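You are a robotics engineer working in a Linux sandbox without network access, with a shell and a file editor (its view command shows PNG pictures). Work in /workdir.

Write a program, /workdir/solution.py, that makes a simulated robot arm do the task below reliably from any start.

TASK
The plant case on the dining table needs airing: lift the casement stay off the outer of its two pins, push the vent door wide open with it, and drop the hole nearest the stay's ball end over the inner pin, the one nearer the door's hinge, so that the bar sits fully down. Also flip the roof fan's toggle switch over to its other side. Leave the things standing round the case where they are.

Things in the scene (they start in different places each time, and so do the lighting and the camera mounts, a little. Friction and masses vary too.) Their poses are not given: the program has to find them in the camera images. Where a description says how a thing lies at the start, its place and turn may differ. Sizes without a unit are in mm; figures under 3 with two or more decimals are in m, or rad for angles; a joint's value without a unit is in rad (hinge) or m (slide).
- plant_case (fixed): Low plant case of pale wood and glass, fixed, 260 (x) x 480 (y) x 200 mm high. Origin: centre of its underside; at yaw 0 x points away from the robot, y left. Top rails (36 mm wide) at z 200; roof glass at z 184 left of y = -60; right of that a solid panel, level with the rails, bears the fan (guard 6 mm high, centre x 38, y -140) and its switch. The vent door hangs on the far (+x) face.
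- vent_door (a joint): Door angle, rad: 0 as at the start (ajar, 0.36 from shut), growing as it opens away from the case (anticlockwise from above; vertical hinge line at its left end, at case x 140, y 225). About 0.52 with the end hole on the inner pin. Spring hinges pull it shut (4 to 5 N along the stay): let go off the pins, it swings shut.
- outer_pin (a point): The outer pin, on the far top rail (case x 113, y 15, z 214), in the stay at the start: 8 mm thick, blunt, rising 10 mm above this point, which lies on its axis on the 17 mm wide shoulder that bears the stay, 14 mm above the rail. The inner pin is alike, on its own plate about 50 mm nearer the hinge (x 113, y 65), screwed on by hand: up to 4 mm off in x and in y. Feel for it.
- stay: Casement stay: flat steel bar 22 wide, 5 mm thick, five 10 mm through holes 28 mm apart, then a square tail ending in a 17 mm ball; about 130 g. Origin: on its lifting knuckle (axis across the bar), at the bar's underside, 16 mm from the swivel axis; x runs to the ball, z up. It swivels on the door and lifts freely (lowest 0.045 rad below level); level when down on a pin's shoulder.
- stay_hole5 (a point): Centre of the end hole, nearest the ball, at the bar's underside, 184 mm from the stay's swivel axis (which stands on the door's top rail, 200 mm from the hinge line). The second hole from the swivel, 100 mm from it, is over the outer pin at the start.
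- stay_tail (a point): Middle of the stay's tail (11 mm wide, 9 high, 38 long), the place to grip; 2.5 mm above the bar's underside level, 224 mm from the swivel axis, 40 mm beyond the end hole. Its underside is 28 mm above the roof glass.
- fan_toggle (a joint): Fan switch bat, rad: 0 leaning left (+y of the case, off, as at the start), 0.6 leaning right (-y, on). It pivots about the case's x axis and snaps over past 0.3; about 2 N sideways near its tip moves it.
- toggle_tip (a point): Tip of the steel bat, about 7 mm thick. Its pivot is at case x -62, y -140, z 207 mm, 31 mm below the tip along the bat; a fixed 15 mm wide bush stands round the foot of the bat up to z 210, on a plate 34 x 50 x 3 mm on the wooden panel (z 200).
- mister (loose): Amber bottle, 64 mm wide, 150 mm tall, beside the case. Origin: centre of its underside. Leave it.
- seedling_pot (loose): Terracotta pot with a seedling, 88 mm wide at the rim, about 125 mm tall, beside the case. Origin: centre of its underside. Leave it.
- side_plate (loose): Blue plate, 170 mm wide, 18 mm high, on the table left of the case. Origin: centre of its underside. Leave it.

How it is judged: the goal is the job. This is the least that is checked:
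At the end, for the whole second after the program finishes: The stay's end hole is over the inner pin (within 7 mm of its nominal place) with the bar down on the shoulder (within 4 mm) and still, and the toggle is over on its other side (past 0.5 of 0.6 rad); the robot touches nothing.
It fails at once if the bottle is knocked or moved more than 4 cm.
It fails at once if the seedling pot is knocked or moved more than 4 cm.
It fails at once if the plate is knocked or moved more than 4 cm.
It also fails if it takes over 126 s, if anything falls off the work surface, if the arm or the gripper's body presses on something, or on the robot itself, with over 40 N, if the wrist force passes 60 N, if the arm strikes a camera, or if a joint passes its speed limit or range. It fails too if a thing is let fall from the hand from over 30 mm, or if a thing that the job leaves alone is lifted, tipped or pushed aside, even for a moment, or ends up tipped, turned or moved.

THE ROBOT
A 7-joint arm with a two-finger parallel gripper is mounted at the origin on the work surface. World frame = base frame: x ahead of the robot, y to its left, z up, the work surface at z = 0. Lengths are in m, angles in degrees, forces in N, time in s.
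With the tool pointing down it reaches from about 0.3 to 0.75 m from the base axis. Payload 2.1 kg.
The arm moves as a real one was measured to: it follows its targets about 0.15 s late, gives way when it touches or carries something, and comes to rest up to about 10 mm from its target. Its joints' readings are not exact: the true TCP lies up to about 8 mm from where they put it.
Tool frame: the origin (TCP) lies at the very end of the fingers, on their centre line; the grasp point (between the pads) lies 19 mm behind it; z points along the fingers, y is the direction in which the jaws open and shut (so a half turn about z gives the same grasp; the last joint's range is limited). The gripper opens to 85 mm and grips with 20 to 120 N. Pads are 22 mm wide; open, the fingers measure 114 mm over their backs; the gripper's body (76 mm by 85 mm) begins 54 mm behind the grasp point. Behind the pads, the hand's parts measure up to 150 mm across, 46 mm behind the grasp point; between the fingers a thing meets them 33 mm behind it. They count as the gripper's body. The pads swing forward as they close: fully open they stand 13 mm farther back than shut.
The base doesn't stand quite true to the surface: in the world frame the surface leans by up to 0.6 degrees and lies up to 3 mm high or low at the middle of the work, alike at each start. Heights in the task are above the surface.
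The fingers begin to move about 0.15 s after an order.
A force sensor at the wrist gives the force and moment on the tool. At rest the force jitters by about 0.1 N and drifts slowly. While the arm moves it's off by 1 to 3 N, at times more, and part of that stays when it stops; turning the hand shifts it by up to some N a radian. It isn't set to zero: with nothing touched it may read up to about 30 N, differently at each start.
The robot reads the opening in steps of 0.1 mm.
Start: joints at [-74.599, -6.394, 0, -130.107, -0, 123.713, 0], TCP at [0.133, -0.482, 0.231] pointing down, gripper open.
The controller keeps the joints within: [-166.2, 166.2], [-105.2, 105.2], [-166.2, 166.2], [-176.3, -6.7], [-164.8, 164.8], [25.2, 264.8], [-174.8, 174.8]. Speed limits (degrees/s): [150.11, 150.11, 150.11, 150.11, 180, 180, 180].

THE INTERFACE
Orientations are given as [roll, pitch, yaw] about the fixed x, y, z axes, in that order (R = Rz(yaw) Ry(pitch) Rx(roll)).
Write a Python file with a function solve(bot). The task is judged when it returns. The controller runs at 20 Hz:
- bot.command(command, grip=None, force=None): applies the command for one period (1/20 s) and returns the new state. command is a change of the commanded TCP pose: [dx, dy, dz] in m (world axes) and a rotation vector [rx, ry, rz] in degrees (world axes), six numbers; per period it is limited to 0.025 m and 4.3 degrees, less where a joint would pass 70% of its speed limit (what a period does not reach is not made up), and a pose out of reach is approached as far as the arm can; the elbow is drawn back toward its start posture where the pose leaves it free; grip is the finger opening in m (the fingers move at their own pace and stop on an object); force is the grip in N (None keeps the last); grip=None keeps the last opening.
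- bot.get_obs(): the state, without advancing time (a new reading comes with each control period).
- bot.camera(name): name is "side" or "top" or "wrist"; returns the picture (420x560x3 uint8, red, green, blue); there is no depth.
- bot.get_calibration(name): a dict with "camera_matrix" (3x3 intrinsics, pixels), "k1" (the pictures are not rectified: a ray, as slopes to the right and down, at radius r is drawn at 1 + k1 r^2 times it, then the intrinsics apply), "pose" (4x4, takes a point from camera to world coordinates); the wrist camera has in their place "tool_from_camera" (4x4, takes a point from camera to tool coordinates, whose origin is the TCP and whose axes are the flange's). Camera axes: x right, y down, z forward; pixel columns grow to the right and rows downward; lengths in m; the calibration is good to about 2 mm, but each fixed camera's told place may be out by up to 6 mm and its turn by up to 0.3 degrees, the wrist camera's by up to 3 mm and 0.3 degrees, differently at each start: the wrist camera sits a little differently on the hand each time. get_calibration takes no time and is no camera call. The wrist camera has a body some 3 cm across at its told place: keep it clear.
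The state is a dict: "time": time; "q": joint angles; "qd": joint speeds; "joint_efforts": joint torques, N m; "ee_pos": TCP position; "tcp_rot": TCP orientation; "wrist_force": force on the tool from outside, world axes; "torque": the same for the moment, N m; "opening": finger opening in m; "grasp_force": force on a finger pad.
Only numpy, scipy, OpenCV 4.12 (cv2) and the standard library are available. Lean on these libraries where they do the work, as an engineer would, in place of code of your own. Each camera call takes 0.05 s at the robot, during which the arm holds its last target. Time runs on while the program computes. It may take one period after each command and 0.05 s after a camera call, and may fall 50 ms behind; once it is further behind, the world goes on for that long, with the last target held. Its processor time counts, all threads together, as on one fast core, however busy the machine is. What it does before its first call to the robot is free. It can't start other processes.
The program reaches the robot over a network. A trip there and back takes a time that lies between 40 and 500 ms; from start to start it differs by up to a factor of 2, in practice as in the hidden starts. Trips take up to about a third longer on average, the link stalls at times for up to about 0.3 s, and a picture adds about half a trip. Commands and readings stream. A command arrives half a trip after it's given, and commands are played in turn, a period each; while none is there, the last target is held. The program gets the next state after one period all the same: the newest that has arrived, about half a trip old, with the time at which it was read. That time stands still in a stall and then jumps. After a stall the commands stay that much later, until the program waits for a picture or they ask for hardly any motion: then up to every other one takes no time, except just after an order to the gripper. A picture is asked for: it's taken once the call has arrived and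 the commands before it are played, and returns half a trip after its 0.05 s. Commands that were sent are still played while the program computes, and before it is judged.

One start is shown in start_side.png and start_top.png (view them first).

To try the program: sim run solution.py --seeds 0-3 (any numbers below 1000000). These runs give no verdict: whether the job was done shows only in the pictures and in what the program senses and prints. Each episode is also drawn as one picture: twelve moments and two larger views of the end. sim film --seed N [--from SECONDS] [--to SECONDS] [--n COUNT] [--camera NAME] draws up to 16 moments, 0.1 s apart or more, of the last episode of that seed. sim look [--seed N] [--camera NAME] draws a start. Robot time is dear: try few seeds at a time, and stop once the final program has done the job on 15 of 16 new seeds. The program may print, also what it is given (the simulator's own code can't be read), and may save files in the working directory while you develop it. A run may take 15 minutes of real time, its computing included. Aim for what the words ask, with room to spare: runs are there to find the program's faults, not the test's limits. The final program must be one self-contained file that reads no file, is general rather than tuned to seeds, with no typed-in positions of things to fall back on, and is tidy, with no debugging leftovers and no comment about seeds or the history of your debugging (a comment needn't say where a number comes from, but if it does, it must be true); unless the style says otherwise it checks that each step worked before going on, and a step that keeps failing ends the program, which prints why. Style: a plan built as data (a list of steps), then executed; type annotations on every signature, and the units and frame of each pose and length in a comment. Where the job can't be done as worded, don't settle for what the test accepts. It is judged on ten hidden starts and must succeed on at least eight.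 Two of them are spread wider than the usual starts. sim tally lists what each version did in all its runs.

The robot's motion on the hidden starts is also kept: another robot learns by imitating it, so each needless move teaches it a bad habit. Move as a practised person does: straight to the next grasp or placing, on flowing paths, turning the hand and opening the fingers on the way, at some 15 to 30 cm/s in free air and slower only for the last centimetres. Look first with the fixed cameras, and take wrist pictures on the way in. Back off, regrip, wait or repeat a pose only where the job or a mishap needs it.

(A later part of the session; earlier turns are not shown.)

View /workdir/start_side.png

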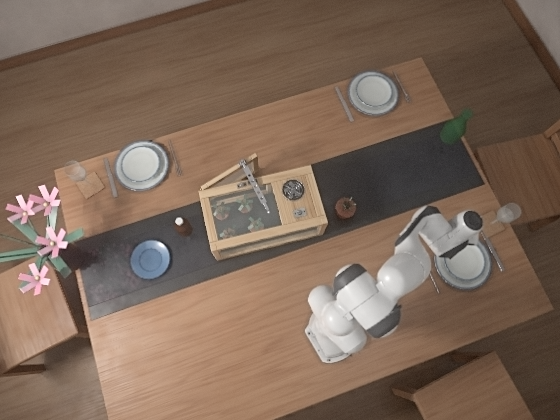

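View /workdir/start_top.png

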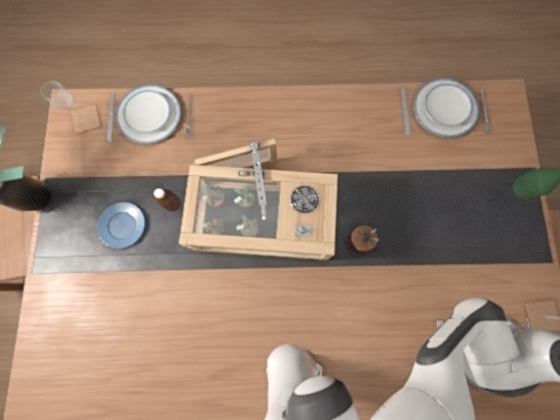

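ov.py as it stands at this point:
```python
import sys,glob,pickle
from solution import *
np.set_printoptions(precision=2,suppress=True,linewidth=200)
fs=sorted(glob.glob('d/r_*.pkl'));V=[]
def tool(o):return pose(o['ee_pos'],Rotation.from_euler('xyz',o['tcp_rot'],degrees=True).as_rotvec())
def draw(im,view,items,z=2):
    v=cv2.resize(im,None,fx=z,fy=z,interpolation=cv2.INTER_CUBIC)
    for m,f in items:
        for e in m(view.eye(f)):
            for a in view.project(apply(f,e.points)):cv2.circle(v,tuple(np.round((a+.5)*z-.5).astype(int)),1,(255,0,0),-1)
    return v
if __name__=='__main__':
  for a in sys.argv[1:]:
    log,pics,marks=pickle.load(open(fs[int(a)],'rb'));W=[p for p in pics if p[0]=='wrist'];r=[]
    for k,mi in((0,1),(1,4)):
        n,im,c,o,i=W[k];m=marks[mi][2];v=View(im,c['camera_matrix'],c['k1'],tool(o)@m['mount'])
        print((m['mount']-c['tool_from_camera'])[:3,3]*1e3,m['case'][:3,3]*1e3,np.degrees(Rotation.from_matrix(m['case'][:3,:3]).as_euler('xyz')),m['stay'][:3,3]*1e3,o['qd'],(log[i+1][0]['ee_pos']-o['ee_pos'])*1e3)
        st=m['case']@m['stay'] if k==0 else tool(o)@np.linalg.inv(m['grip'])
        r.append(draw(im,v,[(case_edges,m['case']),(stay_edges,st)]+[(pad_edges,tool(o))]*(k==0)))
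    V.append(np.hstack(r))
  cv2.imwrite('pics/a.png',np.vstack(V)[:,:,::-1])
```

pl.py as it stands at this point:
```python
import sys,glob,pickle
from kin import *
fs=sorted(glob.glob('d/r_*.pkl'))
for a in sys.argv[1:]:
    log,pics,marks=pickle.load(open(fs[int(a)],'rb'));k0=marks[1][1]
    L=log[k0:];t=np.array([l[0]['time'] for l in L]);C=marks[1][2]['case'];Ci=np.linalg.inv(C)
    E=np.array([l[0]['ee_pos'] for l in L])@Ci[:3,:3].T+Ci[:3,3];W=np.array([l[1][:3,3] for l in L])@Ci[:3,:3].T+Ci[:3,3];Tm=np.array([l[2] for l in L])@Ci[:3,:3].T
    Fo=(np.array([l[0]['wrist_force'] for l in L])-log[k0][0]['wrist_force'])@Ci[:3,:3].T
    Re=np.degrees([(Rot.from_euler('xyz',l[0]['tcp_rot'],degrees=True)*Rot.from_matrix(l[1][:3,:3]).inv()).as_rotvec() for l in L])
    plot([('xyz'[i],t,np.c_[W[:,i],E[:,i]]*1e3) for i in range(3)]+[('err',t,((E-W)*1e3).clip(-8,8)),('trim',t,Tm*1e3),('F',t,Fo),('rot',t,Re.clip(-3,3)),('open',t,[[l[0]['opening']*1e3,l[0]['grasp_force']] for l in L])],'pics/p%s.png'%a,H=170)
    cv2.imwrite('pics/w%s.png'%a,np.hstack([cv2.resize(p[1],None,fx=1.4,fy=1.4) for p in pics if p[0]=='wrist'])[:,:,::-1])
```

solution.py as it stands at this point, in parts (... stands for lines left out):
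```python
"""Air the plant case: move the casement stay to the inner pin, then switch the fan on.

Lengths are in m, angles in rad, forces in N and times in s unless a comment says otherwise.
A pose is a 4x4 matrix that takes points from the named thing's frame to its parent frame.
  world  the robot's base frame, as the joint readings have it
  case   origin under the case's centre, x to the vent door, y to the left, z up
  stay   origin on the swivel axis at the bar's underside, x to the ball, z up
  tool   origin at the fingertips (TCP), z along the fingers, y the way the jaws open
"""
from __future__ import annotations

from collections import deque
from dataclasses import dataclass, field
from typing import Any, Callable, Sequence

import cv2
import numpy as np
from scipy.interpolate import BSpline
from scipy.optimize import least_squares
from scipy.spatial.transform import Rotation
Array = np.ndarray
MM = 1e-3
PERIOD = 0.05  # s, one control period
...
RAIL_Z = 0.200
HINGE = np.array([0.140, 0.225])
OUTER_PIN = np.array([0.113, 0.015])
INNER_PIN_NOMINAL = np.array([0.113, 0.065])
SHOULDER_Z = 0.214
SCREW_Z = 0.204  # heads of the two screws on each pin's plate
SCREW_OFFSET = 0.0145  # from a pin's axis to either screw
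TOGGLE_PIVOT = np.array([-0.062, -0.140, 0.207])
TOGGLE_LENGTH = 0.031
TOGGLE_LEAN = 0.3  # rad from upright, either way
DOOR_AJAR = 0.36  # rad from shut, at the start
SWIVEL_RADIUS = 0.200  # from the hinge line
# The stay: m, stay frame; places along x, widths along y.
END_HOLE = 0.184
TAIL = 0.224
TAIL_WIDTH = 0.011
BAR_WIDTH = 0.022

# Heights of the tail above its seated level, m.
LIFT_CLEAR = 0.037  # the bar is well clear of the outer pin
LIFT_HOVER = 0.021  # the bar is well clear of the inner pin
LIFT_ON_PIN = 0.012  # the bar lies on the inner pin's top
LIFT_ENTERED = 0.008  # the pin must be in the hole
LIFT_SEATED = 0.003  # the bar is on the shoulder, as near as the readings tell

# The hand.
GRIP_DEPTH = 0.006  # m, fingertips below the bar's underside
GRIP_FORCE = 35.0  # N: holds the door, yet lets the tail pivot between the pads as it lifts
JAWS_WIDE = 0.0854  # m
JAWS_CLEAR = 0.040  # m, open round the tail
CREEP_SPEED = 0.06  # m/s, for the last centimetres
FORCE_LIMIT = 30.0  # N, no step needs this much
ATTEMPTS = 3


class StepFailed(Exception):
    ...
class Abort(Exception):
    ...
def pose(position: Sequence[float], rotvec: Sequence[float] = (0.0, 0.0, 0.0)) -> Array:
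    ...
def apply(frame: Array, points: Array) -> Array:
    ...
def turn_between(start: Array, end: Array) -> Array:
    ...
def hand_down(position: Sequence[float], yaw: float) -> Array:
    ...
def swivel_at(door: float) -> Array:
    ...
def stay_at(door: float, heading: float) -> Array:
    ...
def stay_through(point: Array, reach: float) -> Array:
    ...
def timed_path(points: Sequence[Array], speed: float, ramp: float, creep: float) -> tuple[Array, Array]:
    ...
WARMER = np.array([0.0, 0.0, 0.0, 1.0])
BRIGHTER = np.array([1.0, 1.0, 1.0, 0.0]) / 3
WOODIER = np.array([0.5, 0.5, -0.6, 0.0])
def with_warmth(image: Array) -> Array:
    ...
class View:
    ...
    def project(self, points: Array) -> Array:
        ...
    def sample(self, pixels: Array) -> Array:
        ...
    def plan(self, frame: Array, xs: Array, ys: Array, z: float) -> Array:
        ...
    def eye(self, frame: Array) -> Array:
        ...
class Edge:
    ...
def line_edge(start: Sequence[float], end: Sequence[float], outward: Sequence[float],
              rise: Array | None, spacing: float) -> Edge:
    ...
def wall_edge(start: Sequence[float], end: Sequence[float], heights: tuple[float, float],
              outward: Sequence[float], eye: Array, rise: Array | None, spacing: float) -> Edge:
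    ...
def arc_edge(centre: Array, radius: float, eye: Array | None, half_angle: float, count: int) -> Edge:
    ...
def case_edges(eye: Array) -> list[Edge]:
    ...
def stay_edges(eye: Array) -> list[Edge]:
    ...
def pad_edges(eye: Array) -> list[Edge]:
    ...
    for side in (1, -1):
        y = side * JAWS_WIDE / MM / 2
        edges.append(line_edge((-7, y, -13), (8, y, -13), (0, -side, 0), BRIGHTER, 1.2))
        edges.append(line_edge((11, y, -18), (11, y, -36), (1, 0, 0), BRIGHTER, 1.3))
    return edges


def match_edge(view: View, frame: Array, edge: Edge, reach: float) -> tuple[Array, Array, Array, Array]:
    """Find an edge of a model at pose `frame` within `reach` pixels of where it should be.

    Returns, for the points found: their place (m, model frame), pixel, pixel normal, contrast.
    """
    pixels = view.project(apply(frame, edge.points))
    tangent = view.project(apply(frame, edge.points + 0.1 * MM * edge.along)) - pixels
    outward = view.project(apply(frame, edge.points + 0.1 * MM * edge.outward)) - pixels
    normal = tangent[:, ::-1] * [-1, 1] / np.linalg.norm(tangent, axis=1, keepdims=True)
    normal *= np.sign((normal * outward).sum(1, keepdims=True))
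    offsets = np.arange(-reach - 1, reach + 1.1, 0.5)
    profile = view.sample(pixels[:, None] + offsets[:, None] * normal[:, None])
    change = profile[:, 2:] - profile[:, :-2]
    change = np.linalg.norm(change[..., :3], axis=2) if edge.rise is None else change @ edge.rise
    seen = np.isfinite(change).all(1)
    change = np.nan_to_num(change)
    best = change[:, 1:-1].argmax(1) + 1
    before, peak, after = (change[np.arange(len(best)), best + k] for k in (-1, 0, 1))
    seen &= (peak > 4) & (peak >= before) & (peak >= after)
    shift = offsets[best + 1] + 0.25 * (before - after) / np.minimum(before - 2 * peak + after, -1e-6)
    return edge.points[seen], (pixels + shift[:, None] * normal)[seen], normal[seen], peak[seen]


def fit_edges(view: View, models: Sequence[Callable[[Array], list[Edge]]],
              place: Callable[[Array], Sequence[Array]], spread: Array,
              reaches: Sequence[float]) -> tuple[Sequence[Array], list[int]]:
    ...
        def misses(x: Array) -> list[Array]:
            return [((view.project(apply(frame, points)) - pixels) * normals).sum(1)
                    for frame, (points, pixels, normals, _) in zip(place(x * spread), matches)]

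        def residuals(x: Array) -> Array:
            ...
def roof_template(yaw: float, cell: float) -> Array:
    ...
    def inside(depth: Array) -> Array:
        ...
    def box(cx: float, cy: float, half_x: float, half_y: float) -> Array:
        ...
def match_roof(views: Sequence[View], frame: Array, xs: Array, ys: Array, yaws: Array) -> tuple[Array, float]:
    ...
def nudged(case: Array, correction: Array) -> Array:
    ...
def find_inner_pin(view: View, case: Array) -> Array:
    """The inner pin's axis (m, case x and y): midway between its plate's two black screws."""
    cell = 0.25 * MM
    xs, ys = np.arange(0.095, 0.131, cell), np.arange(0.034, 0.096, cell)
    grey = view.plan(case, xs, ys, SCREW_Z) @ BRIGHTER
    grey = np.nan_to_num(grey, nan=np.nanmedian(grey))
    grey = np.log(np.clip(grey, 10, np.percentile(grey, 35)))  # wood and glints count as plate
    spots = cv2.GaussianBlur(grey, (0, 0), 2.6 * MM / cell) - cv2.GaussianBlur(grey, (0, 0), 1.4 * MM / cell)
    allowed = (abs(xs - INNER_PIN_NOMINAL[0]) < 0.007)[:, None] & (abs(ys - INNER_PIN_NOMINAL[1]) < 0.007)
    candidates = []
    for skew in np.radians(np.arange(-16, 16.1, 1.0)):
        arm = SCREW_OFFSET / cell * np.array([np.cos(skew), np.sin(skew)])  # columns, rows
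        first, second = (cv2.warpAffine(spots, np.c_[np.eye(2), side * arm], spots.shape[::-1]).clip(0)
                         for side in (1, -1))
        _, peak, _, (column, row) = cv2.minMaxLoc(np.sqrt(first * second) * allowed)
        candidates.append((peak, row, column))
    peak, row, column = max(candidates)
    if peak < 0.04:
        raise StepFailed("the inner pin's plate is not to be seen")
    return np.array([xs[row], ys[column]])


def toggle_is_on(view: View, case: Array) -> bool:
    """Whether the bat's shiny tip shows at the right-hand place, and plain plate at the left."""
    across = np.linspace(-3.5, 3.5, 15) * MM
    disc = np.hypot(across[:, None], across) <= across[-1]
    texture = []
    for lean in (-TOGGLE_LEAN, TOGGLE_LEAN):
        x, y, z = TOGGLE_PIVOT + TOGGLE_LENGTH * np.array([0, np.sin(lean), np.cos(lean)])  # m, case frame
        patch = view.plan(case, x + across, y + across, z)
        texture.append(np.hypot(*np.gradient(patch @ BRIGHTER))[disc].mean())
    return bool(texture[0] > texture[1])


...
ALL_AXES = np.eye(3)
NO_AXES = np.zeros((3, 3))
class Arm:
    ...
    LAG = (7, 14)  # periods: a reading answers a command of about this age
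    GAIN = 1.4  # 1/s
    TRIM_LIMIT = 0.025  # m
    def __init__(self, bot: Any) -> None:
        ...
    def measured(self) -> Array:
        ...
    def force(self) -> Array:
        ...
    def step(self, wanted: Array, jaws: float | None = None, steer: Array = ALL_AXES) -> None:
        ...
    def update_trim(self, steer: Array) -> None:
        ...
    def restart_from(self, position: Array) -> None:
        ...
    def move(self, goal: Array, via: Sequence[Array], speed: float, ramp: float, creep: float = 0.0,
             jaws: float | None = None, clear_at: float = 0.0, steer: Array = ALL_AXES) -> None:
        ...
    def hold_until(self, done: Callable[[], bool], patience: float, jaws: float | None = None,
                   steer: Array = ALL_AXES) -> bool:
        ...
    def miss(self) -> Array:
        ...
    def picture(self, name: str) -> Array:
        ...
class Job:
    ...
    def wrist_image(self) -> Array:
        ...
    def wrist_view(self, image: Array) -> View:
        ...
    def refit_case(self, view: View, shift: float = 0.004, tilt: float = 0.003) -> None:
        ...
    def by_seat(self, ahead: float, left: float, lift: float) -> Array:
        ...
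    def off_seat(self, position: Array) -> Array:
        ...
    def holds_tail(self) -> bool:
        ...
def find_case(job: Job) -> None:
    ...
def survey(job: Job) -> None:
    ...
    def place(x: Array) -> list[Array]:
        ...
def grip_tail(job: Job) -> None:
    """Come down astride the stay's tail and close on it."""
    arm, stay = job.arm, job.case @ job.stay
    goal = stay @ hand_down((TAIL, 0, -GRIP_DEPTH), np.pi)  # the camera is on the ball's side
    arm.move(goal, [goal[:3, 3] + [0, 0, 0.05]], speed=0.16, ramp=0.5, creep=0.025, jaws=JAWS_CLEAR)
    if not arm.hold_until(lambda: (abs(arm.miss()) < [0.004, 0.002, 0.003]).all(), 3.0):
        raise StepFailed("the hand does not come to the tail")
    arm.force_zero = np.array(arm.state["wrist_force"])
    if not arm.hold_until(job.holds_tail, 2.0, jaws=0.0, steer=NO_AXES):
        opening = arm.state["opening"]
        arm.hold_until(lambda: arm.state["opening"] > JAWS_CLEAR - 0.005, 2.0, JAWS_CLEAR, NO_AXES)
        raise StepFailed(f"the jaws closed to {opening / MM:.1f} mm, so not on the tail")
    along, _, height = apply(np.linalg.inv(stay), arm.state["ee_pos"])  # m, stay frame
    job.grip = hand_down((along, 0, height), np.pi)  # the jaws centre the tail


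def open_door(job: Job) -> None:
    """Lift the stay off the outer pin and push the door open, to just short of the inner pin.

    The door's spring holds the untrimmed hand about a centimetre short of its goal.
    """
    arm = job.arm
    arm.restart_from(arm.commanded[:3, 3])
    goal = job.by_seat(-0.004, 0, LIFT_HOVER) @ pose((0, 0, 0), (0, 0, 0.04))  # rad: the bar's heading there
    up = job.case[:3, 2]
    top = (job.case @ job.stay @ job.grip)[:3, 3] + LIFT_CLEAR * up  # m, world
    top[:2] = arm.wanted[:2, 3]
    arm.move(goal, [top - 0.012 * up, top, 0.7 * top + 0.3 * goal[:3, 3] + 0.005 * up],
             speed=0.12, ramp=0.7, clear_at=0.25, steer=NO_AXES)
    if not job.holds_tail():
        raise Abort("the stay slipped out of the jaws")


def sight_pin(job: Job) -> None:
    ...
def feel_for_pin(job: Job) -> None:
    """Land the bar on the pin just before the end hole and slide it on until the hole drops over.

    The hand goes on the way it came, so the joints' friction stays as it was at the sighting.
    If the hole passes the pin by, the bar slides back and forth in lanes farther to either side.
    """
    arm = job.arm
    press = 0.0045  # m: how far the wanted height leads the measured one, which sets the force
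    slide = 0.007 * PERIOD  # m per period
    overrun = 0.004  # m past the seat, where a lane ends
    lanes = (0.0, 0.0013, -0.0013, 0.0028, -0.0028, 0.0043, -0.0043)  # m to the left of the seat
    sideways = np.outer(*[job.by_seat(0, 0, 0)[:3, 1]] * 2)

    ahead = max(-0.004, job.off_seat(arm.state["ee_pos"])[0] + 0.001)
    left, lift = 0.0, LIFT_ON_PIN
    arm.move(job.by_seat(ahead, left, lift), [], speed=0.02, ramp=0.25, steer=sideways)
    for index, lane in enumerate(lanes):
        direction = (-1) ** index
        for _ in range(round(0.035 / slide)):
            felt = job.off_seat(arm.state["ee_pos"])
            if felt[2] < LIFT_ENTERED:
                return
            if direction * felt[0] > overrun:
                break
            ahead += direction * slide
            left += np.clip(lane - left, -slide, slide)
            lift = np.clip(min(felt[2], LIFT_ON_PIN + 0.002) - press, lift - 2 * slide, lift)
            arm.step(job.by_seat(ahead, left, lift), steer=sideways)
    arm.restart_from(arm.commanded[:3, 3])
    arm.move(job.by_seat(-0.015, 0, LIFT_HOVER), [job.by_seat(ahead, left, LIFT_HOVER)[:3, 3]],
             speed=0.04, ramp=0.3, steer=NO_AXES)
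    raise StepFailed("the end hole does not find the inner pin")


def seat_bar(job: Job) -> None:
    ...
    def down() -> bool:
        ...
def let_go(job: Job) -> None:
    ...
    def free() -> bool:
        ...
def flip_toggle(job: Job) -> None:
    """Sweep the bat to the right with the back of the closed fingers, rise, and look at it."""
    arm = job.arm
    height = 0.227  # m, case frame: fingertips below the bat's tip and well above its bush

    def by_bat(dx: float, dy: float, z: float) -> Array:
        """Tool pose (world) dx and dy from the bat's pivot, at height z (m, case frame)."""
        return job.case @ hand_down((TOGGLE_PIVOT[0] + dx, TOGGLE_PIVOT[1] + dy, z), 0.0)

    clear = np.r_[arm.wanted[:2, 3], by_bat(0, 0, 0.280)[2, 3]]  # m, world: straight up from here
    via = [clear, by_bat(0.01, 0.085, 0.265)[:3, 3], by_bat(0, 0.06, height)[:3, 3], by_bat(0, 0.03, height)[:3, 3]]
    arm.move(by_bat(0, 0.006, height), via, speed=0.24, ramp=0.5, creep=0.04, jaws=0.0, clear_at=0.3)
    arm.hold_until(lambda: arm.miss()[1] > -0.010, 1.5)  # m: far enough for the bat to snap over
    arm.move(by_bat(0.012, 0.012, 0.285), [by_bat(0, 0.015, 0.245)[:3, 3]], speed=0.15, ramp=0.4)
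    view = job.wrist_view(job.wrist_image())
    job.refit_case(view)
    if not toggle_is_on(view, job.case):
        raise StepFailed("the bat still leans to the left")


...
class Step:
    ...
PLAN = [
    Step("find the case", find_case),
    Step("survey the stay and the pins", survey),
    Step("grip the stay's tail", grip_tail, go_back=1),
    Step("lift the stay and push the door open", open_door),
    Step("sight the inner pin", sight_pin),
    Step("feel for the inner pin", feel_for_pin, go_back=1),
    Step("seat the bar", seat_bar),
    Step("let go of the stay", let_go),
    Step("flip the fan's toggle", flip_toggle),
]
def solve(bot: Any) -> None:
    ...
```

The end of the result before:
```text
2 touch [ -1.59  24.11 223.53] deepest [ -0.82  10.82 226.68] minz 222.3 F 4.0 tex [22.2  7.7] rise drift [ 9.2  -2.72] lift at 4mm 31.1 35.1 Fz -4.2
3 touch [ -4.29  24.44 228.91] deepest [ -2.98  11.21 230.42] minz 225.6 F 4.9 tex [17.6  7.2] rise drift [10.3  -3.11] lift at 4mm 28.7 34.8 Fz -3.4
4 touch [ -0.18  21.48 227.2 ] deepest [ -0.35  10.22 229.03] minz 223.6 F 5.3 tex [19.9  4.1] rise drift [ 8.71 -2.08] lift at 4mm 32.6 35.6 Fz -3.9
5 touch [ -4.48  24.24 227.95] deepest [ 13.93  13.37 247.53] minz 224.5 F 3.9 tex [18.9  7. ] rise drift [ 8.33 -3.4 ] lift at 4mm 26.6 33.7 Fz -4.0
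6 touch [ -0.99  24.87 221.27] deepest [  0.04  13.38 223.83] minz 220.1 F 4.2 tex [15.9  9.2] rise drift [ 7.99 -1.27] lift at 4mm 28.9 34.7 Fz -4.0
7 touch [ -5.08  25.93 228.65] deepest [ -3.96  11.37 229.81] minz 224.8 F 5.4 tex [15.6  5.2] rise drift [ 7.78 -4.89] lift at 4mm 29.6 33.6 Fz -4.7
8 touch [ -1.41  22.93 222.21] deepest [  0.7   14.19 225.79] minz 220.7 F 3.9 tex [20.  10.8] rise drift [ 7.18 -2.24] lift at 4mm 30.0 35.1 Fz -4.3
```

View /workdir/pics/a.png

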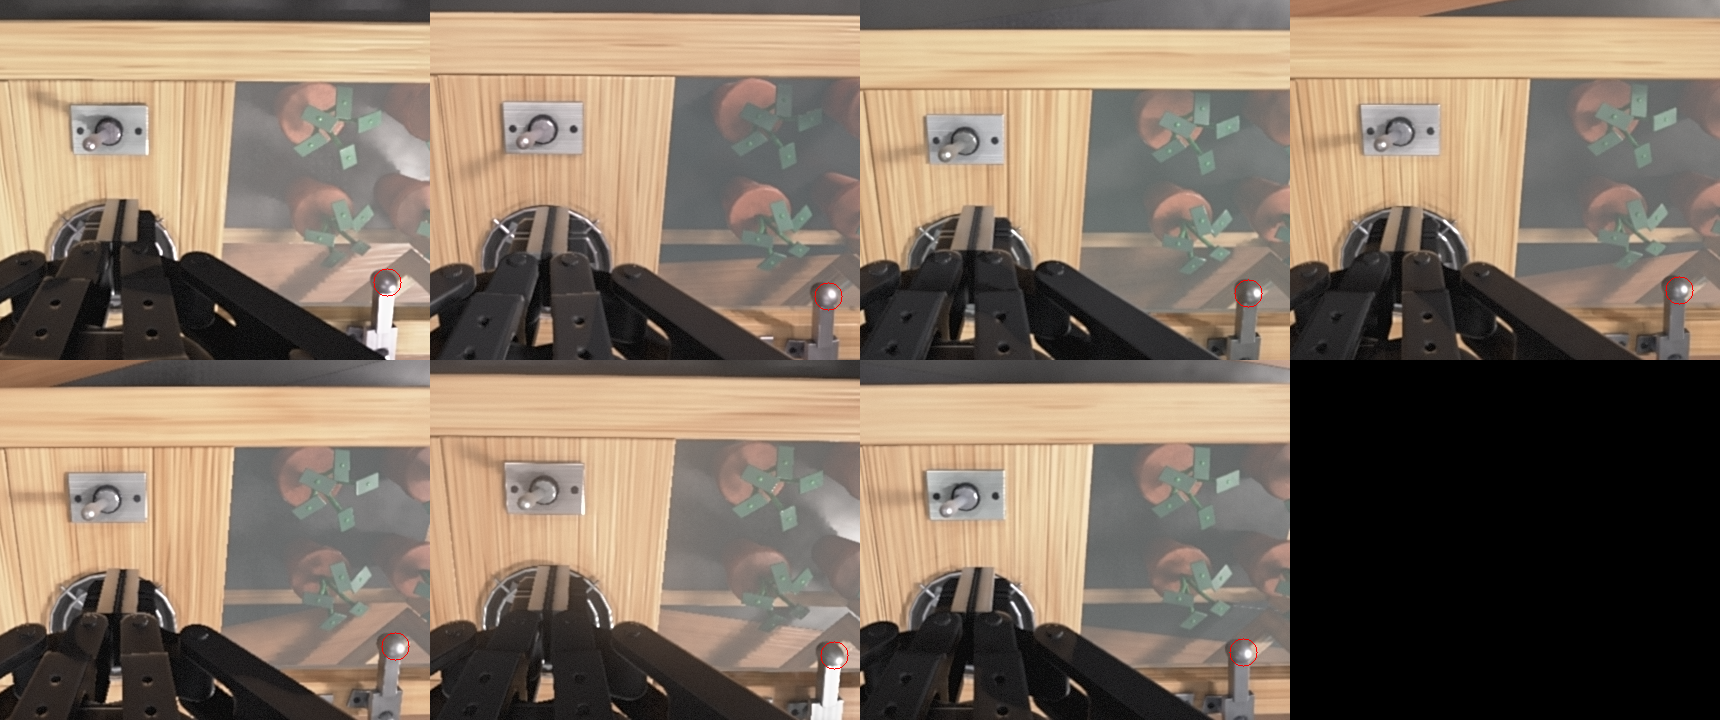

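```bash
cd /workdir; cat > t3.py <<'E'
from ov import *
for a in range(2,len(fs)):
    log,pics,marks=pickle.load(open(fs[a],'rb'));L=log[marks[1][1]:marks[2][1]]
    Wi=np.linalg.inv(L[-1][1]);E=apply(Wi,np.array([l[0]['ee_pos'] for l in L]))*1e3;k=np.argmax(E[:,2]>-3);print(a,len(L),k,E[k],E[-1],L[k][2]*1e3,end=' ')
    m=marks[-1][2];n,im,c,o,i=pics[-1];v=View(with_warmth(im),c['camera_matrix'],c['k1'],tool(o)@m['mount'])
    ac=np.linspace(-3.5,3.5,15)*MM;disc=np.hypot(ac[:,None],ac)<=ac[-1];tx=[]
    for lean in(-.3,.3):
        x,y,z=TOGGLE_PIVOT+TOGGLE_LENGTH*np.array([0,np.sin(lean),np.cos(lean)]);tx.append(np.median(np.hypot(*np.gradient(v.plan(m['case'],x+ac,y+ac,z)@BRIGHTER))[disc]))
    print(np.array(tx))
E
python3 t3.py
```

```text
2 47 33 [-2.51 -0.68 -2.77] [-1.88 -0.63  0.55] [-0.92 -1.17  1.56] [19.99  3.41]
3 49 34 [-3.08 -1.22 -2.71] [-2.46 -0.85 -0.7 ] [-0.71 -2.1   1.52] [17.36  3.06]
4 52 35 [-2.99  0.55 -2.75] [-2.1   0.09  0.12] [-1.18 -0.63  1.91] [18.41  3.43]
5 62 35 [-4.49 -1.97 -2.75] [-1.97 -0.36 -0.21] [ 0.87 -2.36  1.07] [18.43  3.97]
6 41 28 [-2.04 -1.06 -2.33] [-1.95 -0.56  0.3 ] [-0.83 -1.48  1.35] [15.91  3.94]
7 41 28 [-1.15 -1.59 -2.15] [-1.22 -1.14  0.94] [-0.75 -1.44  1.4 ] [15.53  2.66]
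8 40 27 [-2.31 -1.24 -1.95] [-2.09 -0.65  0.31] [-0.44 -1.69  1.54] [19.04  5.01]
```

```bash
cd /workdir; python3 - <<'E'
s=open('/workdir/solution.py').read()
def rep(a,b,n=1):
    global s
    assert s.count(a)>=1,a
    s=s.replace(a,b)
rep("texture.append(np.hypot(*np.gradient(patch @ BRIGHTER))[disc].mean())","texture.append(np.median(np.hypot(*np.gradient(patch @ BRIGHTER))[disc]))")
rep("""    goal = stay @ hand_down((TAIL, 0, -GRIP_DEPTH), np.pi)  # the camera is on the ball's side
""","""    lead = np.array([0.002, 0, 0])  # m, tool frame: the joints' friction leaves the hand this far short
    goal = stay @ hand_down((TAIL, 0, -GRIP_DEPTH), np.pi) @ pose(lead)  # the camera is on the ball's side
""")
rep("(abs(arm.miss()) < [0.004, 0.002, 0.003])","(abs(arm.miss() + lead) < [0.004, 0.0025, 0.003])")
rep("JAWS_CLEAR = 0.040","JAWS_CLEAR = 0.046")
rep("LIFT_CLEAR = 0.037","LIFT_CLEAR = 0.040")
rep("[top - 0.012 * up, top,","[top - 0.008 * up, top,")
rep("""    clear = np.r_[arm.wanted[:2, 3], by_bat(0, 0, 0.280)[2, 3]]  # m, world: straight up from here
""","""    clear = apply(arm.wanted, np.array([-0.012, 0, 0]))  # m, world: leaning back offsets the drift on rising
    clear[2] = by_bat(0, 0, 0.280)[2, 3]
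""")
rep("arm.move(by_bat(0.012, 0.012, 0.285)","arm.move(by_bat(0.008, 0.012, 0.285)")
open('/workdir/solution.py','w').write(s)
E
for k in A B; do cat solution.py wrap.txt > dev$k.py; done
cat >> devA.py <<'E'
_fp=find_inner_pin
def find_inner_pin(v,c): return _fp(v,c)+[0,0.003]
_mv=Arm.move; N=[0]
def mv(self,goal,via,speed,*a,**k):
    if speed==0.24 and not N[0]:
        N[0]=1; goal=pose((0,0,0.025))@goal; via=[via[0]]+[p+[0,0,0.025] for p in via[1:]]
    _mv(self,goal,via,speed,*a,**k)
Arm.move=mv
E
cat >> devB.py <<'E'
_fp=find_inner_pin
def find_inner_pin(v,c): return _fp(v,c)+[0.002,-0.0035]
_mv=Arm.move; N=[0]
def mv(self,goal,via,speed,*a,**k):
    if speed==0.16 and not N[0]:
        N[0]=1; goal=goal@pose((0.014,0,0))
    _mv(self,goal,via,speed,*a,**k)
Arm.move=mv
E
sim run devA.py --seeds 12; sim run devB.py --seeds 13; python3 pl.py 9 10
```

```text
seed 12: ran (41.12 s, 0.09 s of it while the program computed)
  peaks (forces smoothed over 0.04 s; joint_speed as a share of its limit): {'wrist_N': 12.65, 'joint_speed': 0.26}
  printed:
     4.83 survey F [ 0.4 -0.4  0.2] [ 0.548 -0.009  0.008] [ -1.   -1.2 -10.1] pin [110.2  65.3] [[50], [116], [114, 175]]
     7.25 grip_tail F [-1.4  0.1  1.2] grip [223.5   0.   -6.7] 
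     9.82 sight_pin F [-5.9  0.   2.9] off [-11.6  -1.5  23.2] [[73]]
    30.70 feel_for_pin F [-8.2  2.1  2.2] off [-0.3 -3.1  7.9] 
    31.77 seat_bar F [-4.8  1.   7.9] off [-1.7 -3.2  1.2] 
    32.37 let_go F [-0.6 -0.2 -0. ] off [-3.2 -4.3 -1.9] 
    36.32 flip_toggle F [-0.2  0.5  0.4] [[72]]
    Trying 'flip the fan's toggle' again: the bat still leans to the left
    39.65 flip_toggle F [-0.4  0.2  0.5] [[60]]
    The stay is on the inner pin and the fan is switched on.
seed 12 drawn, picture: /workdir/pics/film_15_12.png
1 run
seed 13: ran (49.08 s, 0.2 s of it while the program computed)
  peaks (forces smoothed over 0.04 s; joint_speed as a share of its limit): {'wrist_N': 12.8, 'joint_speed': 0.29}
  printed:
     4.72 survey F [ 0.4 -1.1 -0.1] [0.516 0.078 0.007] [-0.7 -1.  -7.7] pin [110.8  64.5] [[50], [116], [115, 158]]
     9.16 grip_tail F [-0.1 -0.  -0. ] 
    Trying 'grip the stay's tail' again: the jaws closed to 20.2 mm, so not on the tail
    11.11 survey F [-0.3  0.  -0.1] [0.518 0.079 0.006] [-0.4 -1.1 -7.7] pin [111.   64.5] [[50], [112], [108, 167]]
    13.51 grip_tail F [-1.9 -1.2  2.1] grip [223.1   0.   -5.4] 
    16.13 sight_pin F [-5.5 -0.9  2.2] off [-10.4  -1.8  21.6] [[76]]
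    41.95 feel_for_pin F [-0.3 -1.3  2.2] off [-2.1  4.8  7.9] 
    43.19 seat_bar F [-0.7 -0.4  5.5] off [-2.2  5.1 -0.2] 
    43.79 let_go F [ 0.  -0.4  0.1] off [-3.5  4.9 -1.6] 
    47.58 flip_toggle F [ 0.  -0.3  0.2] [[58]]
    The stay is on the inner pin and the fan is switched on.
seed 13 drawn, picture: /workdir/pics/film_16_13.png
1 run
```

```bash
cd /workdir; cat > t4.py <<'E'
from ov import *
for a in range(int(sys.argv[1]),len(fs)):
    log,pics,marks=pickle.load(open(fs[a],'rb'));M={m[0]:m for m in marks};m=M['seat the bar'][2];L=log[M['sight the inner pin'][1]:M['seat the bar'][1]]
    E=apply(np.linalg.inv(m['case']@m['seat']@m['grip']),np.array([l[0]['ee_pos'] for l in L]))*[1e3,-1e3,-1e3]
    k=np.argmax(E[:,2]<11.3);kc=np.argmax(E[:,2]<14.5);s=''
    for i in range(kc,k-6):
        if E[i,0]*E[i+1,0]<0:s+=' pass '+str(E[i])
    print(a,'land',E[kc],'before',E[k-5],'drop',E[k],'end',E[-1],s)
E
python3 t4.py 2
```

```text
2 land [-7.3  -1.23 14.49] before [-1.89  0.04 14.1 ] drop [-1.22  0.37 10.82] end [-1.56  0.02  1.1 ] 
3 land [-8.9  -0.32 14.46] before [-1.95  0.46 13.89] drop [-0.97  0.87  8.67] end [-0.05  0.54  0.98] 
4 land [-5.92 -1.03 14.5 ] before [-1.93  0.16 14.17] drop [-1.21  0.52 10.18] end [ 0.77 -0.21  1.33] 
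5 land [-6.85  0.49 14.48] before [-2.86  0.22 14.14] drop [-1.85  0.66 10.66] end [-1.99  0.92  1.1 ] 
6 land [-8.53 -0.1  14.36] before [-1.95  0.34 13.69] drop [-0.96  0.63 10.81] end [-1.08  0.37  0.66] 
7 land [-7.37  0.71 14.32] before [-2.08 -0.17 13.94] drop [-0.74  0.42 10.97] end [-1.89  0.11  0.91] 
8 land [-9.21 -0.24 14.27] before [-1.2   0.17 13.28] drop [-0.73  0.38 10.33] end [-1.34  0.21  0.37] 
9 land [-6.48 -0.88 14.47] before [-2.   -3.4  14.06] drop [-1.   -3.19 10.2 ] end [-1.7  -3.16  1.25]  pass [-0.11  0.45 13.95] pass [ 0.17 -0.68 13.53] pass [-0.22  0.55 13.92] pass [ 0.36  2.02 13.7 ]
10 land [-8.73 -0.34 13.52] before [ 1.86  5.22 11.63] drop [-0.71  4.68 10.45] end [-2.24  5.08 -0.17]  pass [-0.17  1.16 12.29] pass [ 0.59 -0.39 11.99] pass [-0.03  0.91 12.26] pass [ 0.44  1.44 11.98] pass [-0.23 -2.73 12.26]
```

```bash
cd /workdir; python3 - <<'E'
s=open('/workdir/solution.py').read()
def rep(a,b,n=1):
    global s
    assert s.count(a)>=1,a
    s=s.replace(a,b)
rep("lanes = (0.0, 0.0013, -0.0013, 0.0028, -0.0028, 0.0043, -0.0043)","lanes = (0.0, 0.002, -0.002, 0.004, -0.004)")
rep("for _ in range(round(0.035 / slide)):","while direction * ahead < 0.025:")
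rep("            ahead += direction * slide\n","            in_lane = abs(felt[1] - lane) < 0.0009\n            ahead += direction * (slide if in_lane else slide / 3)\n")
rep("overrun = 0.004","overrun = 0.005")
rep("""def match_edge(view: View, frame: Array, edge: Edge, reach: float) -> tuple[Array, Array, Array, Array]:""","""def match_edge(view: View, frame: Array, edge: Edge, reach: float) -> tuple[Array, Array, Array]:""")
rep("pixel, pixel normal, contrast.","pixel and pixel normal.")
rep(", normal[seen], peak[seen]",", normal[seen]")
rep("(points, pixels, normals, _)","(points, pixels, normals)")
rep("    ahead = max(-0.004, job.off_seat(arm.state[\"ee_pos\"])[0] + 0.001)\n","    ahead = max(-0.004, job.off_seat(arm.state[\"ee_pos\"])[0] + 0.001)  # m from the seat, like left and lift\n")
rep("""  tool   origin at the fingertips (TCP), z along the fingers, y the way the jaws open
""","""  tool   origin at the fingertips (TCP), z along the fingers, y the way the jaws open
The job is the list PLAN at the end of the file; solve() runs it.
""")
open('/workdir/solution.py','w').write(s)
E
cat solution.py wrap.txt > devA.py; cat >> devA.py <<'E'
_fp=find_inner_pin
def find_inner_pin(v,c): return _fp(v,c)+[0.002,-0.003]
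E
sim run devA.py --seeds 14; python3 t4.py 11; awk 'length>120' solution.py; sed -n '/^# -* the job/,$p' solution.py
```

```text
seed 14: ran (39.7 s, 0.17 s of it while the program computed)
  peaks (forces smoothed over 0.04 s; joint_speed as a share of its limit): {'wrist_N': 12.93, 'joint_speed': 0.22}
  printed:
     4.77 survey F [ 0.1  0.3 -0. ] [0.502 0.042 0.007] [-1.2 -1.   9.5] pin [114.8  61.8] [[50], [115], [108, 166]]
     7.22 grip_tail F [-1.4  0.1  2. ] grip [223.9   0.   -4.6] 
     9.80 sight_pin F [-5.4 -2.5  1.9] off [-14.1  -2.1  22.2] [[67]]
    32.56 feel_for_pin F [-0.5 -0.7  1.8] off [-2.2  4.   7.9] 
    33.61 seat_bar F [-1.3  0.3  4.8] off [-2.2  4.3  1.4] 
    34.20 let_go F [-0.2 -0.1 -0.5] off [-3.8  4.5 -0.5] 
    38.20 flip_toggle F [ 0.1 -0.1 -0.5] [[53]]
    The stay is on the inner pin and the fan is switched on.
seed 14 drawn, picture: /workdir/pics/film_17_14.png
1 run
11 land [-6.62  0.43 14.5 ] before [ 1.5   3.89 13.39] drop [-2.04  3.89  9.82] end [-2.24  4.33  1.4 ]  pass [-0.31  0.6  14.01] pass [ 0.02  0.43 13.77] pass [-0.23 -2.19 14.01]
# ---------------------------------------------------------------- the job

@dataclass
class Job:
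    """The arm and what has been learnt about the scene."""

    arm: Arm
    mount: Array  # wrist camera's pose in the tool frame
    case: Array = field(init=False)  # case pose in the world
    stay: Array = field(init=False)  # stay pose in the case frame, as found
    seat: Array = field(init=False)  # stay pose in the case frame, end hole down on the inner pin
    grip: Array = field(init=False)  # tool pose in the stay frame

    def wrist_image(self) -> Array:
        """A wrist picture, once the lagging hand has caught up."""
        for _ in range(3):
            self.arm.step(self.arm.wanted, steer=NO_AXES)
        return self.arm.picture("wrist")

    def wrist_view(self, image: Array) -> View:
        """The wrist picture just taken, placed in the world, with the hand masked out."""
        lens = self.arm.bot.get_calibration("wrist")
        view = View(image, lens["camera_matrix"], lens["k1"], self.mount)
        pad = self.arm.state["opening"] / MM / 2
        outline = np.array([(-13, pad - 1, -6), (13, pad - 1, -6), (-13, pad + 14, -6), (13, pad - 1, -45),
                            (-18, pad + 42, -55), (-18, 85, -100), (13, pad - 18, -100)])  # mm, tool frame
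        hidden = np.zeros(image.shape[:2], np.uint8)
        for side in (1, -1):
            corners = view.project(outline * [1, side, 1] * MM).astype(np.int32)
            cv2.fillConvexPoly(hidden, cv2.convexHull(corners), 1)
        hidden[round(view.project(np.array([0.055, 0, 0]))[1]):] = 1  # the palm
        masked = np.where(hidden[..., None] > 0, np.float32(np.nan), image)
        return View(masked, view.matrix, view.k1, self.arm.measured() @ self.mount)

    def refit_case(self, view: View, shift: float = 0.004, tilt: float = 0.003) -> None:
        """Correct the case's pose, which may be off by about `shift` (m) and `tilt` (rad)."""
        spread = np.array([shift, shift, shift, tilt, tilt, 0.015])
        (case,), (count,) = fit_edges(view, [case_edges], lambda x: [nudged(self.case, x)], spread, (16, 6, 3, 2))
        if count < 25:
            raise StepFailed(f"only {count} points of the case's edges fit the wrist picture")
        self.case = case

    def by_seat(self, ahead: float, left: float, lift: float) -> Array:
        """World pose of the hand with the tail ahead (toward the door), left and above its seat (m)."""
        return self.case @ self.seat @ pose((-ahead, -left, lift)) @ self.grip

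    def off_seat(self, position: Array) -> Array:
        """How far (m) a hand position (m, world) is ahead, left and above that of the seated stay."""
        return apply(np.linalg.inv(self.by_seat(0, 0, 0)), position) * [1, -1, -1]

    def holds_tail(self) -> bool:
        """Whether the jaws press on something as wide as the tail."""
        return abs(self.arm.state["opening"] - TAIL_WIDTH) < 0.002 and self.arm.state["grasp_force"] > 10


def find_case(job: Job) -> None:
    """Find the case roughly in the two fixed cameras."""
    views = []
    for name in ("top", "side"):
        lens = job.arm.bot.get_calibration(name)
        views.append(View(job.arm.picture(name), lens["camera_matrix"], lens["k1"], lens["pose"]))
    xs, ys = np.arange(0.0, 1.15, 0.005), np.arange(-0.75, 0.75, 0.005)  # m, world: all within reach
    job.case, score = match_roof(views, np.eye(4), xs, ys, np.radians(np.arange(-60, 61, 3)))
    if score < 0.5:
        raise StepFailed(f"nothing looks like the case (best match {score:.2f})")


def survey(job: Job) -> None:
    """Come in over the stay and measure the camera mount, case, stay and inner pin from there."""
    arm = job.arm
    lookout = job.case @ hand_down((0.028, 0.006, 0.300), np.radians(16))  # m, case frame
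    rise = 0.75 * arm.wanted[:3, 3] + 0.25 * lookout[:3, 3]  # m, world: gain height before the case
    rise[2] = lookout[2, 3]
    arm.move(lookout, [rise], speed=0.28, ramp=0.8, jaws=JAWS_WIDE)
    image = job.wrist_image()

    lens = arm.bot.get_calibration("wrist")
    in_tool = View(image, lens["camera_matrix"], lens["k1"], lens["tool_from_camera"])
    (pads,), (count,) = fit_edges(in_tool, [pad_edges], lambda x: [pose(x)], np.full(3, 0.005), (12, 5, 2.5))
    if count < 25:
        raise StepFailed("the finger pads are not where the wrist camera should see them")
    job.mount = np.linalg.inv(pads) @ lens["tool_from_camera"]

    view = job.wrist_view(image)
    grid = np.arange(-0.345, 0.346, 0.003)  # m, case frame
    job.case, _ = match_roof([view], job.case, grid, grid, np.radians([-3, -1.5, 0, 1.5, 3]))
    job.refit_case(view, shift=0.006, tilt=0.008)
    along = OUTER_PIN - swivel_at(DOOR_AJAR)

    def place(x: Array) -> list[Array]:
        case = nudged(job.case, x)
        return [case, case @ stay_at(DOOR_AJAR + x[6], np.arctan2(along[1], along[0]) + x[7])]

    spread = np.array([0.004, 0.004, 0.004, 0.008, 0.008, 0.01, 0.005, 0.01])  # m and rad
    (case, stay), counts = fit_edges(view, [case_edges, stay_edges], place, spread, (6, 3, 2))
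    if min(counts) < 60:
        raise StepFailed(f"too few edge points of the case and the stay fit the wrist picture: {counts}")
    job.case, job.stay = case, np.linalg.inv(case) @ stay
    job.seat = stay_through(find_inner_pin(view, case), END_HOLE)


def grip_tail(job: Job) -> None:
    """Come down astride the stay's tail and close on it."""
    arm, stay = job.arm, job.case @ job.stay
    lead = np.array([0.002, 0, 0])  # m, tool frame: the joints' friction leaves the hand this far short
    goal = stay @ hand_down((TAIL, 0, -GRIP_DEPTH), np.pi) @ pose(lead)  # the camera is on the ball's side
    arm.move(goal, [goal[:3, 3] + [0, 0, 0.05]], speed=0.16, ramp=0.5, creep=0.025, jaws=JAWS_CLEAR)
    if not arm.hold_until(lambda: (abs(arm.miss() + lead) < [0.004, 0.0025, 0.003]).all(), 3.0):
        raise StepFailed("the hand does not come to the tail")
    arm.force_zero = np.array(arm.state["wrist_force"])
    if not arm.hold_until(job.holds_tail, 2.0, jaws=0.0, steer=NO_AXES):
        opening = arm.state["opening"]
        arm.hold_until(lambda: arm.state["opening"] > JAWS_CLEAR - 0.005, 2.0, JAWS_CLEAR, NO_AXES)
        raise StepFailed(f"the jaws closed to {opening / MM:.1f} mm, so not on the tail")
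    along, _, height = apply(np.linalg.inv(stay), arm.state["ee_pos"])  # m, stay frame
    job.grip = hand_down((along, 0, height), np.pi)  # the jaws centre the tail


def open_door(job: Job) -> None:
    """Lift the stay off the outer pin and push the door open, to just short of the inner pin.

    The door's spring holds the untrimmed hand about a centimetre short of its goal.
    """
    arm = job.arm
    arm.restart_from(arm.commanded[:3, 3])
    goal = job.by_seat(-0.004, 0, LIFT_HOVER) @ pose((0, 0, 0), (0, 0, 0.04))  # rad: the bar's heading there
    up = job.case[:3, 2]
    top = (job.case @ job.stay @ job.grip)[:3, 3] + LIFT_CLEAR * up  # m, world
    top[:2] = arm.wanted[:2, 3]
    arm.move(goal, [top - 0.008 * up, top, 0.7 * top + 0.3 * goal[:3, 3] + 0.005 * up],
             speed=0.12, ramp=0.7, clear_at=0.25, steer=NO_AXES)
    if not job.holds_tail():
        raise Abort("the stay slipped out of the jaws")


def sight_pin(job: Job) -> None:
    """Measure the case again from here, so that only the last centimetre is left to the joints."""
    job.refit_case(job.wrist_view(job.wrist_image()))
    job.arm.restart_from(job.arm.state["ee_pos"])


def feel_for_pin(job: Job) -> None:
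    """Land the bar on the pin just before the end hole and slide it on until the hole drops over.

    The hand goes on the way it came, so the joints' friction stays as it was at the sighting.
    If the hole passes the pin by, the bar slides back and forth in lanes farther to either side.
    """
    arm = job.arm
    press = 0.0045  # m: how far the wanted height leads the measured one, which sets the force
    slide = 0.007 * PERIOD  # m per period
    overrun = 0.005  # m past the seat, where a lane ends
    lanes = (0.0, 0.002, -0.002, 0.004, -0.004)  # m to the left of the seat
    sideways = np.outer(*[job.by_seat(0, 0, 0)[:3, 1]] * 2)

    ahead = max(-0.004, job.off_seat(arm.state["ee_pos"])[0] + 0.001)  # m from the seat, like left and lift
    left, lift = 0.0, LIFT_ON_PIN
    arm.move(job.by_seat(ahead, left, lift), [], speed=0.02, ramp=0.25, steer=sideways)
    for index, lane in enumerate(lanes):
        direction = (-1) ** index
        while direction * ahead < 0.025:
            felt = job.off_seat(arm.state["ee_pos"])
            if felt[2] < LIFT_ENTERED:
                return
            if direction * felt[0] > overrun:
                break
            in_lane = abs(felt[1] - lane) < 0.0009
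            ahead += direction * (slide if in_lane else slide / 3)
            left += np.clip(lane - left, -slide, slide)
            lift = np.clip(min(felt[2], LIFT_ON_PIN + 0.002) - press, lift - 2 * slide, lift)
            arm.step(job.by_seat(ahead, left, lift), steer=sideways)
    arm.restart_from(arm.commanded[:3, 3])
    arm.move(job.by_seat(-0.015, 0, LIFT_HOVER), [job.by_seat(ahead, left, LIFT_HOVER)[:3, 3]],
             speed=0.04, ramp=0.3, steer=NO_AXES)
    raise StepFailed("the end hole does not find the inner pin")


def seat_bar(job: Job) -> None:
    """Press the bar down on the shoulder, handing the door's push over to the pin on the way."""
    arm = job.arm
    ahead, left, _ = job.off_seat(arm.state["ee_pos"])
    arm.restart_from(arm.commanded[:3, 3] - [0, 0, arm.trim[2]])
    arm.move(job.by_seat(ahead, left, -0.004), [], speed=0.04, ramp=0.25, steer=NO_AXES)
    lifts: deque[tuple[float, float]] = deque(maxlen=4)  # s, m

    def down() -> bool:
        lifts.append((arm.state["time"], job.off_seat(arm.state["ee_pos"])[2]))
        (then, before), (now, lift) = lifts[0], lifts[-1]
        return now - then > 0.1 and before - lift < 0.3 * MM and lift < LIFT_SEATED

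    if not arm.hold_until(down, 2.0, steer=NO_AXES):
        raise StepFailed(f"the bar sticks {lifts[-1][1] / MM:.1f} mm above the shoulder")


def let_go(job: Job) -> None:
    """Ease off the pressure and open the jaws, until the hand is free of the stay."""
    arm = job.arm
    ahead, left, _ = job.off_seat(arm.wanted[:3, 3])
    arm.move(job.by_seat(ahead, left, 0), [], speed=0.04, ramp=0.15, jaws=JAWS_CLEAR, steer=NO_AXES)

    def free() -> bool:
        return bool(arm.state["opening"] > BAR_WIDTH + 0.004 and np.linalg.norm(arm.force()) < 5)

    if not arm.hold_until(free, 2.0, steer=NO_AXES):
        raise StepFailed("the hand does not come free of the stay")


def flip_toggle(job: Job) -> None:
    """Sweep the bat to the right with the back of the closed fingers, rise, and look at it."""
    arm = job.arm
    height = 0.227  # m, case frame: fingertips below the bat's tip and well above its bush

    def by_bat(dx: float, dy: float, z: float) -> Array:
        """Tool pose (world) dx and dy from the bat's pivot, at height z (m, case frame)."""
        return job.case @ hand_down((TOGGLE_PIVOT[0] + dx, TOGGLE_PIVOT[1] + dy, z), 0.0)

    clear = apply(arm.wanted, np.array([-0.012, 0, 0]))  # m, world: leaning back offsets the drift on rising
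    clear[2] = by_bat(0, 0, 0.280)[2, 3]
    via = [clear, by_bat(0.01, 0.085, 0.265)[:3, 3], by_bat(0, 0.06, height)[:3, 3], by_bat(0, 0.03, height)[:3, 3]]
    arm.move(by_bat(0, 0.006, height), via, speed=0.24, ramp=0.5, creep=0.04, jaws=0.0, clear_at=0.3)
    arm.hold_until(lambda: arm.miss()[1] > -0.010, 1.5)  # m: far enough for the bat to snap over
    arm.move(by_bat(0.008, 0.012, 0.285), [by_bat(0, 0.015, 0.245)[:3, 3]], speed=0.15, ramp=0.4)
    view = job.wrist_view(job.wrist_image())
    job.refit_case(view)
    if not toggle_is_on(view, job.case):
        raise StepFailed("the bat still leans to the left")


@dataclass(frozen=True)
class Step:
    """One entry of the plan. Its action checks its own effect and raises StepFailed without it."""

    name: str
    action: Callable[[Job], None]
    go_back: int = 0  # after a failure, take up the plan this many steps earlier


PLAN = [
    Step("find the case", find_case),
    Step("survey the stay and the pins", survey),
    Step("grip the stay's tail", grip_tail, go_back=1),
    Step("lift the stay and push the door open", open_door),
    Step("sight the inner pin", sight_pin),
    Step("feel for the inner pin", feel_for_pin, go_back=1),
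    Step("seat the bar", seat_bar),
    Step("let go of the stay", let_go),
    Step("flip the fan's toggle", flip_toggle),
]


def solve(bot: Any) -> None:
    """Carry out the plan; stop, and say why, if a step keeps failing or going on is unsafe."""
    job = Job(Arm(bot), bot.get_calibration("wrist")["tool_from_camera"])
    failures = [0] * len(PLAN)
    index = 0
    while index < len(PLAN):
        step = PLAN[index]
        try:
            step.action(job)
            index += 1
        except (StepFailed, Abort) as reason:
            failures[index] += 1
            if isinstance(reason, Abort) or failures[index] == ATTEMPTS:
                print(f"Stopped at '{step.name}': {reason}")
                return
            print(f"Trying '{step.name}' again: {reason}")
            index -= step.go_back
    print("The stay is on the inner pin and the fan is switched on.")
```

```bash
cd /workdir; python3 - <<'E'
s=open('/workdir/solution.py').read()
def rep(a,b,n=1):
    global s
    assert s.count(a)>=1,a
    s=s.replace(a,b)
rep("    lanes = (0.0, 0.002, -0.002, 0.004, -0.004)  # m to the left of the seat\n    sideways = np.outer(*[job.by_seat(0, 0, 0)[:3, 1]] * 2)\n",
"    lanes = np.array([0, 2, 2, -2, -2, 4, 4, -4, -4]) * MM  # m to the left of the seat, out and back in turn\n    across = job.by_seat(0, 0, 0)[:3, 1]  # unit vector, world\n    sideways = np.outer(across, across)\n")
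rep("    up = job.case[:3, 2]\n","    up = job.case[:3, 2]  # unit vector, world\n")
rep("    along = OUTER_PIN - swivel_at(DOOR_AJAR)\n","    along = OUTER_PIN - swivel_at(DOOR_AJAR)  # m, case frame: the way the stay lies\n")
rep("    lifts: deque[tuple[float, float]] = deque(maxlen=4)  # s, m","    lifts: deque[tuple[float, float]] = deque(maxlen=4)  # time (s) and height above the seat (m)")
rep("""    cell = 0.25 * MM
    xs, ys = np.arange(0.095, 0.131, cell), np.arange(0.034, 0.096, cell)""","""    cell = 0.25 * MM
    xs, ys = np.arange(0.095, 0.131, cell), np.arange(0.034, 0.096, cell)  # m, case frame""")
rep("""    def place(x: Array) -> list[Array]:
""","""    def place(x: Array) -> list[Array]:
        \"\"\"World poses of case and stay; x nudges the case (m, rad), the door and the stay's heading (rad).\"\"\"
""")
rep("""    via = [clear, by_bat(0.01, 0.085, 0.265)[:3, 3], by_bat(0, 0.06, height)[:3, 3], by_bat(0, 0.03, height)[:3, 3]]
    arm.move(by_bat(0, 0.006, height), via,""","""    swoop = [by_bat(0.01, 0.085, 0.265), by_bat(0, 0.06, height), by_bat(0, 0.03, height)]
    via = [clear] + [place[:3, 3] for place in swoop]  # m, world
    arm.move(by_bat(0, 0.006, height), via,""")
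rep("    arm, stay = job.arm, job.case @ job.stay\n","    arm = job.arm\n    stay = job.case @ job.stay  # world pose\n")
open('/workdir/solution.py','w').write(s)
E
cat > t5.py <<'E'
from ov import *
import solution as S,inspect
exec(inspect.getsource(find_inner_pin).replace('    if peak <','    return peak,sorted(candidates)[-1]\n    if peak <'))
for f in fs[2:]:
    log,pics,marks=pickle.load(open(f,'rb'))
    vs=[View(with_warmth(p[1]),p[2]['camera_matrix'],p[2]['k1'],p[2]['pose']) for p in pics[:2]]
    C,sc=match_roof(vs,np.eye(4),np.arange(0,1.15,.005),np.arange(-.75,.75,.005),np.radians(np.arange(-60,61,3)))
    m=marks[1][2];p=pics[2];v=View(with_warmth(p[1]),p[2]['camera_matrix'],p[2]['k1'],tool(p[3])@m['mount'])
    print(round(sc,2),(np.linalg.inv(m['case'])@C)[:2,3]*1e3,round(find_inner_pin(v,m['case'])[0],3),v.project(apply(m['case'],np.array([[.117,.083,.204]]))))
E
python3 t5.py; awk 'length>120' solution.py; sim run solution.py --seeds 100-107
```

```text
0.86 [-9.97 11.21] 0.284 [[312.37 349.55]]
0.89 [-7.55  8.11] 0.326 [[316.61 352.27]]
0.85 [-8.32  7.06] 0.316 [[312.03 354.24]]
0.86 [-10.86   9.74] 0.241 [[307.89 354.12]]
0.87 [-9.02  6.6 ] 0.325 [[311.6  354.63]]
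0.87 [-4.44 14.06] 0.216 [[308.94 346.37]]
0.87 [-9.35 -0.8 ] 0.396 [[322.08 356.36]]
0.87 [-10.49  12.25] 0.202 [[309.68 353.3 ]]
0.89 [-12.42   5.38] 0.25 [[312.79 362.39]]
0.88 [-5.84  8.89] 0.099 [[312.62 354.76]]
seed 100: ran (18.26 s, 0.07 s of it while the program computed)
  peaks (forces smoothed over 0.04 s; joint_speed as a share of its limit): {'wrist_N': 9.98, 'joint_speed': 0.3}
  printed:
    The stay is on the inner pin and the fan is switched on.
seed 101: ran (19.1 s, 0.08 s of it while the program computed)
  peaks (forces smoothed over 0.04 s; joint_speed as a share of its limit): {'wrist_N': 9.67, 'joint_speed': 0.23}
  printed:
    The stay is on the inner pin and the fan is switched on.
seed 102: ran (19.12 s, 0.09 s of it while the program computed)
  peaks (forces smoothed over 0.04 s; joint_speed as a share of its limit): {'wrist_N': 9.7, 'joint_speed': 0.22}
  printed:
    The stay is on the inner pin and the fan is switched on.
seed 103: ran (19.6 s, 0.07 s of it while the program computed)
  peaks (forces smoothed over 0.04 s; joint_speed as a share of its limit): {'wrist_N': 10.79, 'joint_speed': 0.19}
  printed:
    The stay is on the inner pin and the fan is switched on.
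seed 104: ran (18.61 s, 0.08 s of it while the program computed)
  peaks (forces smoothed over 0.04 s; joint_speed as a share of its limit): {'wrist_N': 10.08, 'joint_speed': 0.31}
  printed:
    The stay is on the inner pin and the fan is switched on.
seed 105: ran (19.93 s, 0.12 s of it while the program computed)
  peaks (forces smoothed over 0.04 s; joint_speed as a share of its limit): {'wrist_N': 9.72, 'joint_speed': 0.25}
  printed:
    The stay is on the inner pin and the fan is switched on.
seed 106: ran (22.1 s, 0.07 s of it while the program computed)
  peaks (forces smoothed over 0.04 s; joint_speed as a share of its limit): {'wrist_N': 10.57, 'joint_speed': 0.19}
  printed:
    Trying 'flip the fan's toggle' again: the bat still leans to the left
    The stay is on the inner pin and the fan is switched on.
seed 107: ran (17.82 s, 0.08 s of it while the program computed)
  peaks (forces smoothed over 0.04 s; joint_speed as a share of its limit): {'wrist_N': 10.43, 'joint_speed': 0.2}
  printed:
    The stay is on the inner pin and the fan is switched on.
seed 100 drawn, picture: /workdir/pics/film_25_100.png
seed 101 drawn, picture: /workdir/pics/film_25_101.png
seed 102 drawn, picture: /workdir/pics/film_25_102.png
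seed 103 drawn, picture: /workdir/pics/film_25_103.png
seed 104 drawn, picture: /workdir/pics/film_25_104.png
seed 105 drawn, picture: /workdir/pics/film_25_105.png
seed 106 drawn, picture: /workdir/pics/film_25_106.png
seed 107 drawn, picture: /workdir/pics/film_25_107.png
8 run
```

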